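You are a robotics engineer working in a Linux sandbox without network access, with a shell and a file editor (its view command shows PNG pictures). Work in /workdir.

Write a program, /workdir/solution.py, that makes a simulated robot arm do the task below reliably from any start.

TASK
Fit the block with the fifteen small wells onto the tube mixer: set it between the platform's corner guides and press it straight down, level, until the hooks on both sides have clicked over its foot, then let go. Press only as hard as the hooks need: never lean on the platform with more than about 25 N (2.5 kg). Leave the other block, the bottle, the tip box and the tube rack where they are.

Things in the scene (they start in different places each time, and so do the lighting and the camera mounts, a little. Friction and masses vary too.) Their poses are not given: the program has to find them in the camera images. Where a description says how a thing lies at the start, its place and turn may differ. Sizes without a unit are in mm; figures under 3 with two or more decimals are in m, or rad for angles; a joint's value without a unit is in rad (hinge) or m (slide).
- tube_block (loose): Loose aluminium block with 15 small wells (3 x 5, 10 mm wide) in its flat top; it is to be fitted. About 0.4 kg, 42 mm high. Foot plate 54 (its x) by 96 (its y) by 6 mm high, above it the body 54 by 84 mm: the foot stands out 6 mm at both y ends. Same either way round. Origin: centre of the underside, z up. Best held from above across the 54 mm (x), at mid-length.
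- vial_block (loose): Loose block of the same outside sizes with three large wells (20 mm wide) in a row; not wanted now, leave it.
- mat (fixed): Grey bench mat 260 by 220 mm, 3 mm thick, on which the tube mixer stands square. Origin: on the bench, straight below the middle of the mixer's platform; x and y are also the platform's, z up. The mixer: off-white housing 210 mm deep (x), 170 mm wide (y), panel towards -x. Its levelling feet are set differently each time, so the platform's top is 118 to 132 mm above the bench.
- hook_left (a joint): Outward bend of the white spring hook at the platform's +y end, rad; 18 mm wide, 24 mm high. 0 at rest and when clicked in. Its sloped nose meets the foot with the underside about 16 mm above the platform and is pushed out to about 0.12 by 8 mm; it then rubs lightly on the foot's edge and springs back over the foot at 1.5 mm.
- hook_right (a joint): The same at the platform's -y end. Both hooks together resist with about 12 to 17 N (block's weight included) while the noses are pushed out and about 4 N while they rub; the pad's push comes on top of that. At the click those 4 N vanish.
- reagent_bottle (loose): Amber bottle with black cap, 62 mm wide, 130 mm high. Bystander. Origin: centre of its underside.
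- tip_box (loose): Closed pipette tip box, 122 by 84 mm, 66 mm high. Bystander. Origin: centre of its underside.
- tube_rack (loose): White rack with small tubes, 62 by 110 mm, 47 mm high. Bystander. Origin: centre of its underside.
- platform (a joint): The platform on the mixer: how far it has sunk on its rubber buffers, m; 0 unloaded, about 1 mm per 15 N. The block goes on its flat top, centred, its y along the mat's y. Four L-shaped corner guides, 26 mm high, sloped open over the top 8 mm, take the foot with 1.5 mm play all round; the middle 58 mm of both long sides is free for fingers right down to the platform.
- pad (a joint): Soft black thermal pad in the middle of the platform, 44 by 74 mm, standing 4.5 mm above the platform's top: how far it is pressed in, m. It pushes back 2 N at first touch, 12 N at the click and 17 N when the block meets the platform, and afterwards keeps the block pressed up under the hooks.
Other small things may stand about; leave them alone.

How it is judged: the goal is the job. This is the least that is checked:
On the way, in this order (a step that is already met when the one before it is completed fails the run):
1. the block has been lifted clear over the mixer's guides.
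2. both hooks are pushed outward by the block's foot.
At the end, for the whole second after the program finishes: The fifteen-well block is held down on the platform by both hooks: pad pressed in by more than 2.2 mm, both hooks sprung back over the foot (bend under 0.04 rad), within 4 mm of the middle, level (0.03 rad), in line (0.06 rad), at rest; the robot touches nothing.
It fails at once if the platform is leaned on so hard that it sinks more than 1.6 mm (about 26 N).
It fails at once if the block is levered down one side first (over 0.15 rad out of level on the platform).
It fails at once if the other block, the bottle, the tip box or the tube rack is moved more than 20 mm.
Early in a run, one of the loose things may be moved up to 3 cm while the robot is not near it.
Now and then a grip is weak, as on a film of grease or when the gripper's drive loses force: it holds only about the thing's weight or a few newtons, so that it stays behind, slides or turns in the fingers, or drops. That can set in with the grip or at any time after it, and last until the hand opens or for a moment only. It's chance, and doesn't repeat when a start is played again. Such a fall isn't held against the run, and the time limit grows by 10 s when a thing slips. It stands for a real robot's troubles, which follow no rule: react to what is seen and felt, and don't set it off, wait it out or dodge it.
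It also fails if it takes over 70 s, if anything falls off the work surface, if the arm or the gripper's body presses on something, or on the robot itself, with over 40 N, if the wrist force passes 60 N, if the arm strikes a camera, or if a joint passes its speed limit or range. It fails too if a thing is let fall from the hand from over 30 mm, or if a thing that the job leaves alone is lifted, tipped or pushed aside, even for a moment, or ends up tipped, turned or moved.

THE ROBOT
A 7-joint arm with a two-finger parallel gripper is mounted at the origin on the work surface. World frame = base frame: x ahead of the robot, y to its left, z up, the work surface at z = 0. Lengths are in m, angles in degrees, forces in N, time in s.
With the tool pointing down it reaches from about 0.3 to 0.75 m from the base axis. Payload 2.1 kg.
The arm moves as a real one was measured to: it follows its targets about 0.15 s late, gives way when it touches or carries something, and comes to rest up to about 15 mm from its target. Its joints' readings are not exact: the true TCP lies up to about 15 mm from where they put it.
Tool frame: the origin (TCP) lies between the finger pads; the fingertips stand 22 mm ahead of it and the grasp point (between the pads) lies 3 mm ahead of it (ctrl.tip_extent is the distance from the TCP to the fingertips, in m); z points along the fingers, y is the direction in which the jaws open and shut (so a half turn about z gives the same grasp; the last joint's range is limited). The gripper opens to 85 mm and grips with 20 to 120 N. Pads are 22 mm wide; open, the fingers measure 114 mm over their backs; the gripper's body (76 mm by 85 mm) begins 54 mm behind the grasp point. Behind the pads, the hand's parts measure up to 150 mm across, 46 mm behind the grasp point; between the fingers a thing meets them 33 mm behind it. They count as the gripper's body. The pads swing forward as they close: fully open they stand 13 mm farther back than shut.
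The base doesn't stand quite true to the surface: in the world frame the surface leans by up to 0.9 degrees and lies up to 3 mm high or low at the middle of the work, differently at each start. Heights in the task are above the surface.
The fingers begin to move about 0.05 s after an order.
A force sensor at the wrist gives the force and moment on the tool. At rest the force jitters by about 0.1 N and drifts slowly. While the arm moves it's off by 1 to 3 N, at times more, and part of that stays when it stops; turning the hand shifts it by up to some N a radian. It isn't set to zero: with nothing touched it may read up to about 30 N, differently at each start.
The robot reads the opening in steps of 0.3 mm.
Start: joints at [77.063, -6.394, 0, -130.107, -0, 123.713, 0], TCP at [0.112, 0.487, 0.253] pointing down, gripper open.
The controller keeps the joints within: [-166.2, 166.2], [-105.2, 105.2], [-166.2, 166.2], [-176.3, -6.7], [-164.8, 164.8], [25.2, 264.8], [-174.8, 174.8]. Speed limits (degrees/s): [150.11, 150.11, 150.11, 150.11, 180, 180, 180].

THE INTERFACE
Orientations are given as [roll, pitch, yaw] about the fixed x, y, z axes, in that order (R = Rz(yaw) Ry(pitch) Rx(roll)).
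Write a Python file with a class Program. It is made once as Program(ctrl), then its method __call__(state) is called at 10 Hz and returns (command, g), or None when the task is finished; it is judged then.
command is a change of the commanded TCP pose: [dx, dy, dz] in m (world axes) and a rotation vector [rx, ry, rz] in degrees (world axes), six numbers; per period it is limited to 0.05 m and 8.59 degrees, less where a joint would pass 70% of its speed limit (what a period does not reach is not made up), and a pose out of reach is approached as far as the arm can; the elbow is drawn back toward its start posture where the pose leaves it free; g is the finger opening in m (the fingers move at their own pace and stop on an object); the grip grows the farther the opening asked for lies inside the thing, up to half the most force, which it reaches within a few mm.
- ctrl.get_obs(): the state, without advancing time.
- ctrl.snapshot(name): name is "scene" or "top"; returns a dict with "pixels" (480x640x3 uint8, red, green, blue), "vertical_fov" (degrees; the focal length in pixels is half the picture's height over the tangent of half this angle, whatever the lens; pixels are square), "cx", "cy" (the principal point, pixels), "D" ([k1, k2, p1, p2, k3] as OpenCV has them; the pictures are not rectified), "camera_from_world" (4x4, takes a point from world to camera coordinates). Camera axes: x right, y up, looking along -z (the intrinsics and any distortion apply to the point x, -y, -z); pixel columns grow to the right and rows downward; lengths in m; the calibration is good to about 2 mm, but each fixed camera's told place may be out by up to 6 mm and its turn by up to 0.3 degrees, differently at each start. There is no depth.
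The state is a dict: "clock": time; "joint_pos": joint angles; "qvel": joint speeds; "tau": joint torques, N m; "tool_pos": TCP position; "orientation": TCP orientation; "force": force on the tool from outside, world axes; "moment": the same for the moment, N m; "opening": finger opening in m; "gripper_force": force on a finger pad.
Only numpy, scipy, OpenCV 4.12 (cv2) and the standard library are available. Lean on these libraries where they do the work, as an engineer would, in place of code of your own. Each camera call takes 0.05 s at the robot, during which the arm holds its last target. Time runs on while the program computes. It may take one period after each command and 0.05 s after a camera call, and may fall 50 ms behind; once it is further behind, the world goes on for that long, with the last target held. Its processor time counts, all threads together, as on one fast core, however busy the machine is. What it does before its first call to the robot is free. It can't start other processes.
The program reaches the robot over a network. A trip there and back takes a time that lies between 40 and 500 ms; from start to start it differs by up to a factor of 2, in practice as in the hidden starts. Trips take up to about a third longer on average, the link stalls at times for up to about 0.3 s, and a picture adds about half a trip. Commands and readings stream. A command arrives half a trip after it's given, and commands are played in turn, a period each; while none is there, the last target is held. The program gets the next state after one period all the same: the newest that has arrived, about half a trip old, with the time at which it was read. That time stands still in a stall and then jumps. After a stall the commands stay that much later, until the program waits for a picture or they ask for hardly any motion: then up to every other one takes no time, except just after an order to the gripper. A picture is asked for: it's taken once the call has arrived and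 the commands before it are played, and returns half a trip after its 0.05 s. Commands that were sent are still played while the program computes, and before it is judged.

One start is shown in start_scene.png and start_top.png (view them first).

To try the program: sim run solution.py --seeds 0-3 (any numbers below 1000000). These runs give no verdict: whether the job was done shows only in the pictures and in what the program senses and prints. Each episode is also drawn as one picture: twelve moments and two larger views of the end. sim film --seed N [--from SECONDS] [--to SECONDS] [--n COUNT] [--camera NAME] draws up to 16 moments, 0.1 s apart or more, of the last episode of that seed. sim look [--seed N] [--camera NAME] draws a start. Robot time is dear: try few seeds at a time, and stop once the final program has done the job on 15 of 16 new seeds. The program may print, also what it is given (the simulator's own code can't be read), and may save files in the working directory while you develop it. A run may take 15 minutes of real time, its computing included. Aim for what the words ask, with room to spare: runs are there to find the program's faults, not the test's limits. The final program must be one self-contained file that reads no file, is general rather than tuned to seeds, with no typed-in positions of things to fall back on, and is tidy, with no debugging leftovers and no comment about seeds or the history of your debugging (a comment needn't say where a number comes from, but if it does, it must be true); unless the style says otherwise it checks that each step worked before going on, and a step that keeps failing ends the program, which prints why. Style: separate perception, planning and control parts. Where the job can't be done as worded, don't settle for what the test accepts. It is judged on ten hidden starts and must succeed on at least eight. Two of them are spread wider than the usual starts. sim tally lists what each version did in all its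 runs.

View /workdir/start_scene.png

View /workdir/start_top.png

```bash
cd /workdir; ls -la; sim --help; sim run --help; sim look --help; sim film --help; nproc; python3 -c "import cv2,scipy,numpy;print(cv2.__version__,scipy.__version__,numpy.__version__)"
```

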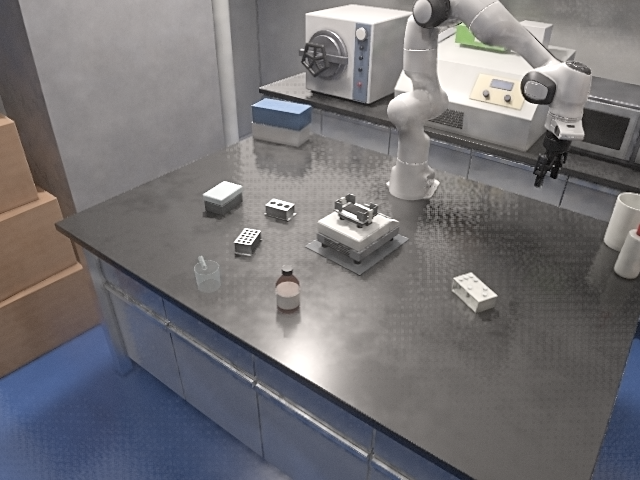

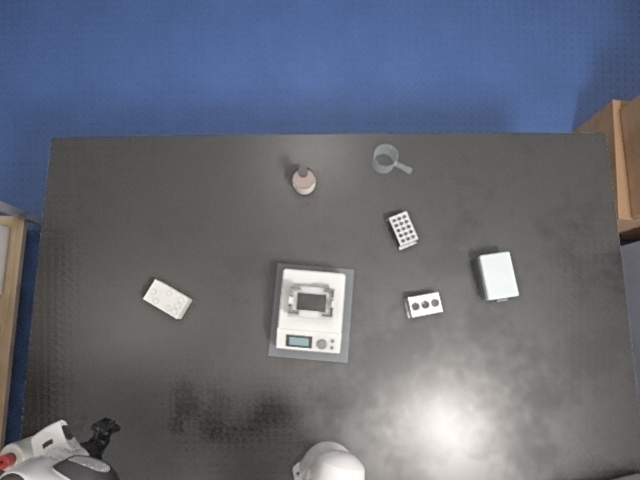

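```text
total 772
drwxr-xr-x  3 agent agent   4096 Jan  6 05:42 .
drwxr-xr-x 23 root  root    4096 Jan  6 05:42 ..
drwxr-xr-x  2 agent agent   4096 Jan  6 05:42 pics
-rw-r--r--  1 agent agent 418964 Jan  1  1970 start_scene.png
-rw-r--r--  1 agent agent 356113 Jan  1  1970 start_top.png
usage: sim [-h] {run,look,film,tally} ...

positional arguments:
  {run,look,film,tally}

options:
  -h, --help            show this help message and exit
usage: sim run [-h] [--seeds SEEDS] [--film] program

positional arguments:
  program

options:
  -h, --help     show this help message and exit
  --seeds SEEDS
  --film
usage: sim look [-h] [--seed SEED] [--camera CAMERA]

options:
  -h, --help       show this help message and exit
  --seed SEED
  --camera CAMERA
usage: sim film [-h] [--seed SEED] [--from START] [--to STOP] [--n N]
                [--camera CAMERA]

options:
  -h, --help       show this help message and exit
  --seed SEED
  --from START
  --to STOP
  --n N
  --camera CAMERA
4
4.12.0 1.16.1 2.3.5
```

```bash
cd /workdir; mkdir -p dev; cat > dev/probe.py <<'E'
import numpy as np, pickle, time, os
class Program:
    def __init__(s, ctrl):
        s.c=ctrl
        print([a for a in dir(ctrl) if not a.startswith('_')], ctrl.tip_extent)
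    def __call__(s, st):
        d={'st':st}
        for n in('top','scene'):
            d[n]=[s.c.snapshot(n) for i in range(3)]
            print(n,{k:v for k,v in d[n][0].items() if k!='pixels'})
        print(st, s.c.get_obs()['clock'])
        pickle.dump(d,open('/workdir/dev/probe_%d.pkl'%time.time_ns(),'wb'))
        return None
E
time sim run dev/probe.py --seeds 0-1; ls dev pics; sim look --seed 2; sim tally
```

```text
seed 0: ran (2.73 s)
  peaks (forces smoothed over 0.04 s; joint_speed as a share of its limit): {'wrist_N': 0.05, 'joint_speed': 0.0}
  printed:
    ['PlanningError', 'get_obs', 'snapshot', 'tip_extent'] 0.022
    top {'vertical_fov': 54.62178587147678, 'cx': 311.8793512178531, 'cy': 241.85166781441964, 'D': array([-0.03811734,  0.        ,  0.        ,  0.        ,  0.        ]), 'camera_from_world': array([[-0.0072896 , -0.99995028, -0.00680447,  0.01670874],
           [ 0.98130113, -0.00846216,  0.19229273, -0.6176874 ],
           [-0.19234075, -0.0052755 ,  0.98131402, -1.18738143],
           [ 0.        ,  0.        ,  0.        ,  1.        ]])}
    scene {'vertical_fov': 51.774312833152955, 'cx': 320.9819272046603, 'cy': 243.44551271274705, 'D': array([-0.0771883,  0.       ,  0.       ,  0.       ,  0.       ]), 'camera_from_world': array([[-0.61355501,  0.78950412,  0.0152809 ,  0.33978484],
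           [-0.44199154, -0.35939661,  0.82187442,  0.19336603],
           [ 0.65436514,  0.49751114,  0.56946373, -1.85562111],
           [ 0.        ,  0.        ,  0.        ,  1.        ]])}
    {'clock': 0.0, 'joint_pos': array([ 7.70626926e+01, -6.08037093e+00,  9.79431805e-04, -1.30067027e+02,
           -1.16299786e-05,  1.23721277e+02,  2.73173141e-04]), 'qvel': array([-0.05094682, -0.0119589 , -0.06612767, -0.00752035,  0.02453826,
            0.06098368,  0.00654431]), 'tau': array([ -0.10936828, -28.30934956,  -0.15793015,  23.48036216,
             0.65523763,   2.547175  ,  -0.04311368]), 'tool_pos': array([0.11190836, 0.48719683, 0.25090655]), 'orientation': array([179.99988535,   0.26537881,  77.06339934]), 'force': array([ 2.56910254,  4.83607064, -8.0939277 ]), 'moment': array([ 0.12551886, -0.16340224, -0.05968947]), 'gripper_force': 0.0, 'opening': 0.085428} 1.3667
seed 1: ran (2.96 s)
  peaks (forces smoothed over 0.04 s; joint_speed as a share of its limit): {'wrist_N': 0.06, 'joint_speed': 0.0}
  printed:
    ['PlanningError', 'get_obs', 'snapshot', 'tip_extent'] 0.022
    top {'vertical_fov': 54.62178587147678, 'cx': 311.8793512178531, 'cy': 241.85166781441964, 'D': array([-0.03811734,  0.        ,  0.        ,  0.        ,  0.        ]), 'camera_from_world': array([[-4.07249859e-02, -9.99139166e-01, -7.89947282e-03,
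             5.31924295e-02],
           [ 9.81323946e-01, -4.14839207e-02,  1.87836092e-01,
            -6.13250765e-01],
           [-1.88002097e-01, -1.02319668e-04,  9.82168621e-01,
            -1.21128189e+00],
           [ 0.00000000e+00,  0.00000000e+00,  0.00000000e+00,
             1.00000000e+00]])}
    scene {'vertical_fov': 51.774312833152955, 'cx': 320.9819272046603, 'cy': 243.44551271274705, 'D': array([-0.0771883,  0.       ,  0.       ,  0.       ,  0.       ]), 'camera_from_world': array([[-0.59675622,  0.80230025,  0.01401122,  0.32554935],
           [-0.43254615, -0.33633965,  0.83652823,  0.19962455],
           [ 0.67585933,  0.49314293,  0.54774466, -1.83552601],
           [ 0.        ,  0.        ,  0.        ,  1.        ]])}
    {'clock': 0.0, 'joint_pos': array([ 7.70628602e+01, -6.07899880e+00,  3.10761047e-03, -1.30067056e+02,
            4.67315858e-05,  1.23722059e+02, -7.31159294e-05]), 'qvel': array([-0.05287389,  0.01325469,  0.04196741,  0.05033206,  0.03765811,
            0.00950497,  0.00052216]), 'tau': array([ -0.38506076, -27.95897009,  -0.44430898,  23.64870113,
             0.70432129,   2.59270305,  -0.04368219]), 'tool_pos': array([0.11188939, 0.48720257, 0.25089554]), 'orientation': array([179.99970999,   0.26599874,  77.06599598]), 'force': array([ 0.69206155, -4.68290967, -2.08908598]), 'moment': array([-0.0519626 ,  0.00538211, -0.04612326]), 'gripper_force': 0.0, 'opening': 0.085428} 1.5583
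2 run
dev:
probe.py
probe_1799214195086120579.pkl
probe_1799214195164378479.pkl

pics:
picture: /workdir/pics/look_1.png
version 1, dev/probe.py: 2 runs, on seeds 0-1; peak wrist force 0 N, highest fall 0 mm, largest shift of a thing to be left alone 0 mm
The program as it stands hasn't run.

real	0m6.972s
user	0m0.038s
sys	0m0.000s
```

```bash
cd /workdir; cat > dev/v.py <<'E'
import pickle,glob,cv2,numpy as np
rows=[]
for f in sorted(glob.glob('dev/probe_*.pkl')):
    d=pickle.load(open(f,'rb'))
    t=d['top'][0]['pixels'];s=d['scene'][0]['pixels']
    print(np.std(t.astype(float)-d['top'][1]['pixels']))
    rows.append(np.hstack([cv2.resize(t[180:380,180:480],None,fx=3,fy=3,interpolation=cv2.INTER_CUBIC),cv2.resize(s[140:340,180:480],None,fx=3,fy=3,interpolation=cv2.INTER_CUBIC)]))
cv2.imwrite('dev/a.png',np.vstack(rows)[...,::-1])
E
python3 dev/v.py; sim look --camera foo
```

View /workdir/dev/a.png

View /workdir/pics/look_1.png

```text
1.9765096235510415
2.1358827586891147
refused: cameras: scene, top
```

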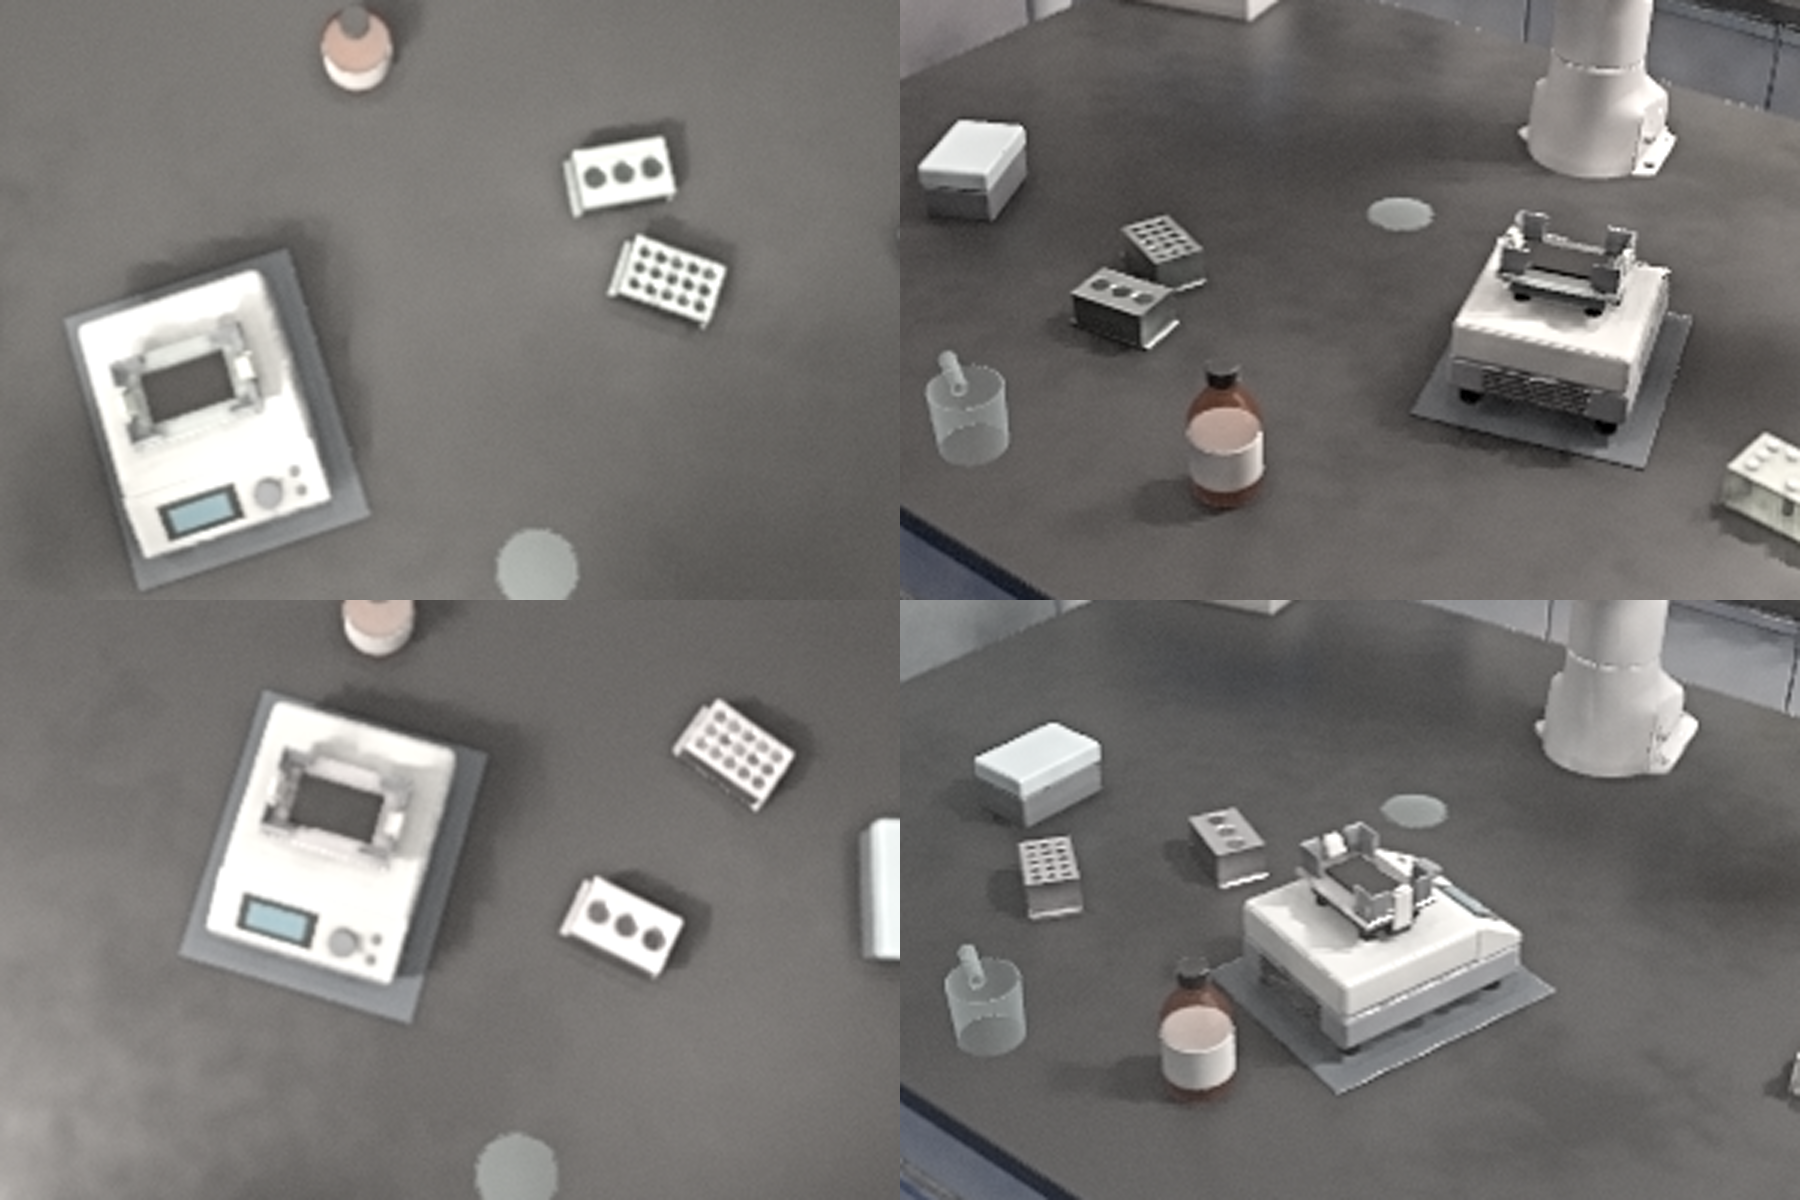

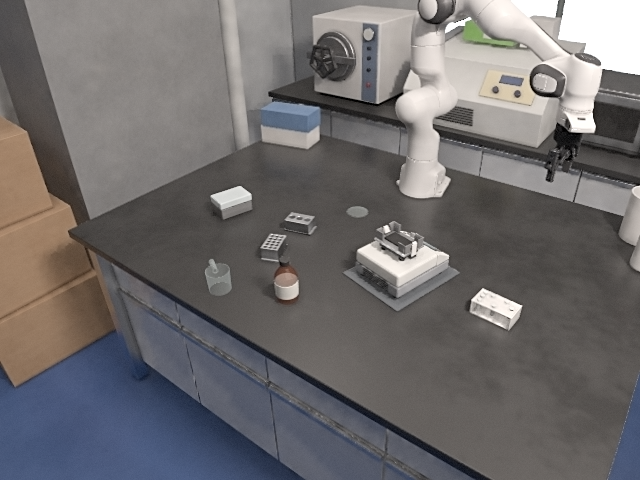

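```bash
cd /workdir; cat > dev/probe2.py <<'E'
import numpy as np, pickle, time, os
from scipy.spatial.transform import Rotation as Ro
class Program:
    def __init__(s, ctrl):
        s.c=ctrl; s.g=s.run(); s.log=[]; s.shots=[]; s.op=0.085
    def shot(s):
        s.shots.append((s.st,{n:s.c.snapshot(n) for n in('top','scene')},s.c.get_obs()))
    def move(s,p,yaw,T):
        R=Ro.from_euler('xyz',[180,0,yaw],degrees=True); n=int(T*10)
        dp=np.array(p)-s.p; dr=(R*s.R.inv()).as_rotvec(degrees=True)
        u=np.linspace(0,1,n+1);u=u*u*(3-2*u)
        for d in np.diff(u):
            s.p=s.p+dp*d; s.R=Ro.from_rotvec(dr*d,degrees=True)*s.R
            yield np.r_[dp*d,dr*d]
    def wait(s,T):
        for i in range(int(T*10)): yield np.zeros(6)
    def run(s):
        s.p=np.array([0.112,0.487,0.253]); s.R=Ro.from_euler('xyz',[180,0,77.063],degrees=True)
        s.shot()
        yield from s.move([0.45,0.2,0.28],60,2)
        yield from s.move([0.52,-0.25,0.2],60,2.5)
        yield from s.move([0.52,-0.25,0.12],60,1)
        yield from s.wait(1.5); s.shot()
        yield from s.move([0.52,-0.25,0.12],-30,2)
        yield from s.wait(1.); s.shot()
        yield from s.move([0.54,-0.25,0.12],-30,2)
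        yield from s.move([0.50,-0.25,0.12],-30,3)
        yield from s.move([0.50,-0.25,0.25],-30,1.5)
        yield from s.move([0.48,0,0.25],0,1.5)
        s.op=0.054
        yield from s.move([0.48,0,0.21],0,1.5)
        yield from s.wait(1.); s.shot()
        yield from s.move([0.48,0.02,0.21],0,2)
        yield from s.move([0.48,-0.02,0.21],0,3)
    def __call__(s, st):
        s.st=st
        c=next(s.g,None)
        s.log.append((st,s.p.copy(),s.R.as_rotvec()))
        if c is None:
            pickle.dump((s.log,s.shots),open('/workdir/dev/mv_%d.pkl'%time.time_ns(),'wb'));return None
        return c,s.op
E
sim run dev/probe2.py --seeds 2-3; cat > dev/v2.py <<'E'
import pickle,glob,cv2,numpy as np
from scipy.spatial.transform import Rotation as Ro
np.set_printoptions(precision=1,suppress=True,linewidth=200)
rows=[]
for j,f in enumerate(sorted(glob.glob('dev/mv_*.pkl'))):
    log,shots=pickle.load(open(f,'rb'))
    for i,(st,p,r) in enumerate(log):
        if j==0 and i%3==0: print(i,'%.2f'%st['clock'],p*1e3,(st['tool_pos']-p)*1e3,(Ro.from_euler('xyz',st['orientation'],degrees=True)*Ro.from_rotvec(r).inv()).as_rotvec(degrees=True),st['force'])
    for n in ('top','scene'):
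      r=[]
      for st,im,st2 in shots:
        c=im[n];P=c['camera_from_world']@np.r_[st2['tool_pos']+[0,0,.04],1];f_=240/np.tan(np.radians(c['vertical_fov']/2))
        u=(c['cx']+f_*P[0]/-P[2],c['cy']+f_*P[1]/P[2])
        r.append(cv2.resize(cv2.getRectSubPix(c['pixels'],(111,91),(round(u[0]),round(u[1]))),None,fx=4,fy=4,interpolation=cv2.INTER_CUBIC))
      rows.append(np.hstack(r))
cv2.imwrite('dev/a.png',np.vstack(rows)[...,::-1])
E
python3 dev/v2.py; python3 -c "import matplotlib"
```

View /workdir/dev/a.png

```text
seed 2: ran (29.3 s)
  peaks (forces smoothed over 0.04 s; joint_speed as a share of its limit): {'wrist_N': 1.37, 'joint_speed': 0.37}
seed 3: ran (29.32 s)
  peaks (forces smoothed over 0.04 s; joint_speed as a share of its limit): {'wrist_N': 1.26, 'joint_speed': 0.37}
seed 2 drawn, picture: /workdir/pics/film_4_2.png
seed 3 drawn, picture: /workdir/pics/film_4_3.png
2 run
0 0.00 [114.5 484.9 253.2] [-2.5  2.3 -2.3] [-0.3  0.1  0.1] [-0.2 -1.7 -7. ]
3 0.81 [147.2 457.2 255.8] [-35.2  30.   -4.9] [-0.3  0.1  1.8] [-0.2 -1.7 -6.7]
6 1.09 [207.2 406.1 260.6] [-76.3  72.6 -11.3] [-0.4  0.3  3.1] [-0.9 -1.3 -6.8]
9 1.40 [281.  343.5 266.5] [-89.5  91.2 -13.1] [-0.2  0.3  3.9] [ 0.4 -2.7 -8.5]
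12 1.71 [354.8 280.9 272.4] [-88.5  88.5 -11.6] [0.3 0.  3.8] [ 0.7 -2.1 -8.2]
15 1.99 [414.8 229.8 277.2] [-79.4  75.1 -11.7] [ 0.7 -0.2  3.3] [-1.7 -1.2 -7.9]
18 2.30 [447.5 202.1 279.8] [-50.4  42.8  -5.4] [ 1.7 -1.   1.6] [ 0.9 -2.4 -6.8]
21 2.59 [451.3 191.8 278.5] [-11.8  17.   -1.7] [ 0.9 -1.6 -0.1] [ 0.3 -2.1 -6.7]
24 2.91 [457.3 153.2 271.7] [-3.9 44.   3.8] [-0.  -1.5 -0.6] [-0.9 -1.  -7.5]
27 3.21 [466.9  91.3 260.7] [-5.9 77.5 12.1] [-0.4 -1.  -0.8] [-0.5 -2.2 -6.7]
30 3.50 [478.7  15.3 247.2] [-11.1  98.6  14. ] [-0.8  0.5 -1.1] [-0.4 -1.  -6.6]
33 3.81 [491.3 -65.3 232.8] [-17.4 103.2  17.8] [-0.3  1.4 -1.4] [-0.7 -0.3 -6.3]
36 4.10 [ 503.1 -141.3  219.3] [-22.9 105.4  19.8] [-0.1  0.9 -1.2] [-0.1 -2.  -6.8]
39 4.38 [ 512.7 -203.2  208.3] [-25.5  95.8  17.4] [-0.4  0.5 -1. ] [-1.8 -2.2 -7. ]
42 4.70 [ 518.7 -241.8  201.5] [-20.1  61.7  11.5] [-0.3  0.5 -0.9] [-0.2 -2.6 -6. ]
45 5.01 [ 520.  -250.   197.8] [-12.4  19.4   5.1] [-0.5  0.6 -0.9] [-0.3 -3.9 -7.9]
48 5.31 [ 520.  -250.   171.8] [-6.4  4.3 27. ] [-0.7  0.6 -0.7] [-0.3 -1.7 -7.8]
51 5.59 [ 520.  -250.   137.3] [-6.4  1.1 55.4] [-0.4  1.  -0.6] [-0.9 -1.1 -6.3]
54 5.89 [ 520. -250.  120.] [-5.4  1.  42.8] [-0.3  1.7 -0.6] [ 0.3 -3.  -6.6]
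57 6.21 [ 520. -250.  120.] [-4.8  0.3  6.5] [-0.3  1.8 -0.5] [-0.5 -1.8 -7.5]
60 6.49 [ 520. -250.  120.] [-3.4  0.1 -3.1] [-0.2  1.6 -0.6] [-0.3 -2.  -6.7]
63 6.81 [ 520. -250.  120.] [-2.4  1.  -4.3] [ 0.3  1.3 -0.6] [ 0.2 -2.  -6.7]
66 7.08 [ 520. -250.  120.] [-1.7  1.8 -5.2] [ 0.6  1.1 -0.7] [-0.5 -2.  -6.8]
69 7.41 [ 520. -250.  120.] [-1.4  2.  -6. ] [ 0.8  1.  -0.5] [-0.6 -1.9 -6.8]
72 8.32 [ 520. -250.  120.] [-1.3  2.1 -6. ] [1.  0.9 5.5] [-0.4 -2.  -6.9]
75 8.62 [ 520. -250.  120.] [-1.5  1.7 -6.1] [ 1.1  0.7 17.6] [-0.5 -2.4 -7.5]
78 8.92 [ 520. -250.  120.] [-1.4  1.6 -6. ] [ 1.2  0.6 25.8] [-0.6 -2.  -7.2]
81 9.22 [ 520. -250.  120.] [-1.2  1.5 -5.9] [ 1.2  0.5 29.9] [ 0.1 -2.  -8.1]
84 9.48 [ 520. -250.  120.] [-1.5  0.5 -5.5] [ 0.9  0.7 30.3] [-0.8 -1.9 -7.4]
87 9.79 [ 520. -250.  120.] [-1.6 -0.4 -4.7] [ 0.5  0.9 22.3] [-1.  -2.6 -7.2]
90 10.11 [ 520. -250.  120.] [-1.8 -1.  -4.4] [ 0.2  1.  10.3] [-0.8 -2.4 -7.1]
93 10.42 [ 520. -250.  120.] [-1.8 -1.  -4.4] [0.2 1.  2.5] [-1.2 -2.  -6.8]
96 10.71 [ 520. -250.  120.] [-1.7 -0.8 -4.4] [0.2 1.  1.4] [-0.6 -1.7 -7. ]
99 11.01 [ 520. -250.  120.] [-1.2  0.2 -5. ] [0.5 0.9 1.2] [-0.9 -2.3 -6.8]
102 11.88 [ 521.2 -250.   120. ] [-1.7  1.2 -5.7] [0.9 0.7 0.9] [-0.9 -2.1 -6.8]
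105 12.16 [ 524.3 -250.   120. ] [-4.6  1.4 -5.9] [0.8 0.7 0.9] [-1. -2. -7.]
108 12.48 [ 528.5 -250.   120. ] [-7.   2.  -5.2] [0.8 0.5 1. ] [-0.9 -2.4 -7. ]
111 12.78 [ 533. -250.  120.] [-8.2  2.6 -3.2] [0.7 0.2 1. ] [-0.9 -1.7 -6.9]
114 13.08 [ 536.9 -250.   120. ] [-8.8  3.2 -1.2] [ 0.6 -0.   1. ] [-1.  -2.  -7.2]
117 13.36 [ 539.4 -250.   120. ] [-7.5  3.2 -0.9] [ 0.6 -0.2  1. ] [-1.  -2.  -7.1]
120 13.66 [ 539.9 -250.   120. ] [-4.1  2.8 -1.4] [ 0.5 -0.3  1. ] [-0.8 -1.9 -6.9]
123 13.98 [ 538.1 -250.   120. ] [-0.4  2.6 -1.6] [ 0.4 -0.4  1. ] [-0.9 -1.9 -7.2]
126 14.26 [ 534.5 -250.   120. ] [ 3.   2.2 -1.7] [ 0.4 -0.4  1. ] [-0.9 -1.9 -7. ]
129 14.57 [ 529.6 -250.   120. ] [ 7.2  0.9 -1.7] [ 0.4 -0.4  1. ] [-1.  -1.7 -6.9]
132 14.88 [ 524. -250.  120.] [10.8 -0.4 -2.9] [ 0.5 -0.2  0.9] [-1.  -1.8 -7.1]
135 15.18 [ 518. -250.  120.] [12.7 -1.1 -5.7] [0.6 0.2 0.8] [-1.3 -1.6 -7. ]
138 15.47 [ 512.2 -250.   120. ] [12.8 -1.3 -6.4] [0.7 0.5 0.6] [-1.2 -2.2 -6.3]
141 15.77 [ 507. -250.  120.] [11.2 -0.8 -5.8] [0.8 0.7 0.5] [-0.8 -1.4 -6.5]
144 16.08 [ 503. -250.  120.] [ 8.7 -0.4 -5.6] [1.  1.  0.3] [-1.  -1.8 -6.8]
147 16.38 [ 500.5 -250.   120. ] [ 6.6 -0.3 -5.6] [1.  1.  0.2] [-0.7 -2.1 -7.1]
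150 16.66 [ 500.  -250.   121.7] [ 4.  -0.2 -7.1] [0.9 1.  0.1] [-0.7 -1.9 -7.1]
153 16.98 [ 500.  -250.   142.8] [  2.4  -0.  -28.1] [0.9 0.9 0.1] [-0.9 -2.2 -7.2]
156 17.27 [ 500.  -250.   178.5] [  4.5  -0.9 -57.8] [0.7 0.4 0.2] [-0.8 -1.7 -7.3]
159 17.57 [ 500.  -250.   216.3] [  8.8  -2.4 -67.8] [-0.  -1.2  0.3] [-0.1 -1.6 -7.4]
162 17.87 [ 500.  -250.   243.7] [  6.8  -1.  -56. ] [-0.  -1.5  0.4] [-1.2 -1.7 -6.7]
165 18.18 [ 499.7 -246.8  250. ] [  6.5  -3.8 -25.7] [ 0.1 -1.5  0.1] [-0.1 -2.5 -6.8]
168 18.48 [ 496.5 -206.1  250. ] [  9.1 -44.1  -6.1] [ 0.2 -1.5 -4.7] [-0.8 -1.6 -6.8]
171 18.75 [ 491.  -137.5  250. ] [  16.5 -102.9   -5.5] [  0.6  -1.  -11.9] [-0.5 -2.5 -6.9]
174 18.97 [485.2 -64.8 250. ] [  23.8 -140.6   -6.6] [  0.9  -0.4 -17.3] [-0.5 -2.1 -7.9]
177 19.38 [481.  -12.1 250. ] [ 16.5 -91.8  -4.2] [  0.5   0.6 -13.2] [-1.1 -1.2 -8.1]
180 19.66 [480.   -0.  249.5] [  8.6 -40.6  -3.1] [-0.2  0.9 -6.8] [ 0.1 -2.  -7.4]
183 19.96 [480.  -0. 243.] [ 3.3 -2.7  3.8] [-0.5  0.9 -1.6] [-0.9 -0.9 -7.6]
186 20.28 [480.  -0. 232.] [ 1.2 -1.1 13. ] [-0.5  1.2 -0.8] [-0.7 -2.2 -7.2]
189 20.57 [480.   -0.  220.4] [-1.9 -0.7 18.3] [-0.4  1.2 -0.7] [-1.  -2.  -7.4]
192 20.88 [480.   -0.  211.9] [-2.8 -0.3 15.2] [-0.2  1.1 -0.7] [-0.9 -2.3 -6.7]
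195 21.18 [480.  -0. 210.] [-2.4  0.3  5.7] [-0.   1.2 -0.7] [-1.3 -2.1 -6.8]
198 21.48 [480.  -0. 210.] [-2.2  0.6 -0.1] [ 0.1  1.1 -0.7] [-0.8 -2.1 -6.9]
201 21.78 [480.  -0. 210.] [-2.   0.8 -0.4] [ 0.2  1.1 -0.7] [-0.8 -2.2 -6.7]
204 22.07 [480.  -0. 210.] [-2.   1.  -0.3] [ 0.2  1.1 -0.7] [-0.6 -2.4 -6.9]
207 22.98 [480.    1.2 210. ] [-2.  -0.  -0.3] [ 0.3  1.1 -0.6] [-0.7 -2.3 -6.6]
210 23.30 [480.    4.3 210. ] [-2.  -2.5 -0.2] [ 0.3  1.1 -0.6] [-0.8 -2.2 -6.7]
213 23.59 [480.    8.5 210. ] [-2.  -4.1 -0.2] [ 0.4  1.1 -0.3] [-0.4 -2.2 -6.5]
216 23.90 [480.  13. 210.] [-2.  -4.7 -0.2] [0.4 1.1 0.2] [-1.  -2.2 -6.5]
219 24.20 [480.   16.9 210. ] [-2.1 -4.6 -0.2] [0.4 1.1 0.7] [-0.7 -2.4 -6.5]
222 24.50 [480.   19.4 210. ] [-2.2 -3.4 -0.2] [0.4 1.1 1.1] [-0.7 -2.5 -6.8]
225 24.78 [480.   19.9 210. ] [-2.3 -0.8 -0.2] [0.4 1.1 1.1] [-0.7 -2.2 -6.9]
228 25.06 [480.   18.1 210. ] [-2.4  2.3 -0.2] [0.4 1.1 1.1] [-0.8 -2.3 -7. ]
231 25.40 [480.   14.5 210. ] [-2.3  4.9 -0.1] [0.5 1.1 1. ] [-0.8 -2.  -7.1]
234 25.70 [480.    9.6 210. ] [-2.2  7.1 -0.1] [0.5 1.1 0.6] [-1.  -2.1 -6.6]
237 25.99 [480.   4. 210.] [-2.1  8.9 -0.1] [0.6 1.1 0.2] [-0.5 -2.1 -7.1]
240 26.28 [480.  -2. 210.] [-2.  10.  -0.1] [ 0.5  1.1 -0.3] [-1.2 -2.  -7.4]
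243 26.59 [480.   -7.8 210. ] [-1.9 10.2 -0.1] [ 0.5  1.1 -0.8] [-0.8 -2.2 -7. ]
246 26.86 [480. -13. 210.] [-1.9 11.3 -0.1] [ 0.4  1.1 -1.1] [-1.  -2.1 -6.8]
249 27.20 [480. -17. 210.] [-2.   9.5 -0.1] [ 0.5  1.1 -1.1] [-0.7 -2.1 -7.3]
252 27.48 [480.  -19.5 210. ] [-2.   8.2 -0.1] [ 0.5  1.1 -1. ] [-0.8 -2.3 -7. ]
255 27.77 [480. -20. 210.] [-2.1  5.7 -0.1] [ 0.5  1.  -1. ] [-0.8 -2.  -7.1]
Traceback (most recent call last):
  File "<string>", line 1, in <module>
    import matplotlib
ModuleNotFoundError: No module named 'matplotlib'
```

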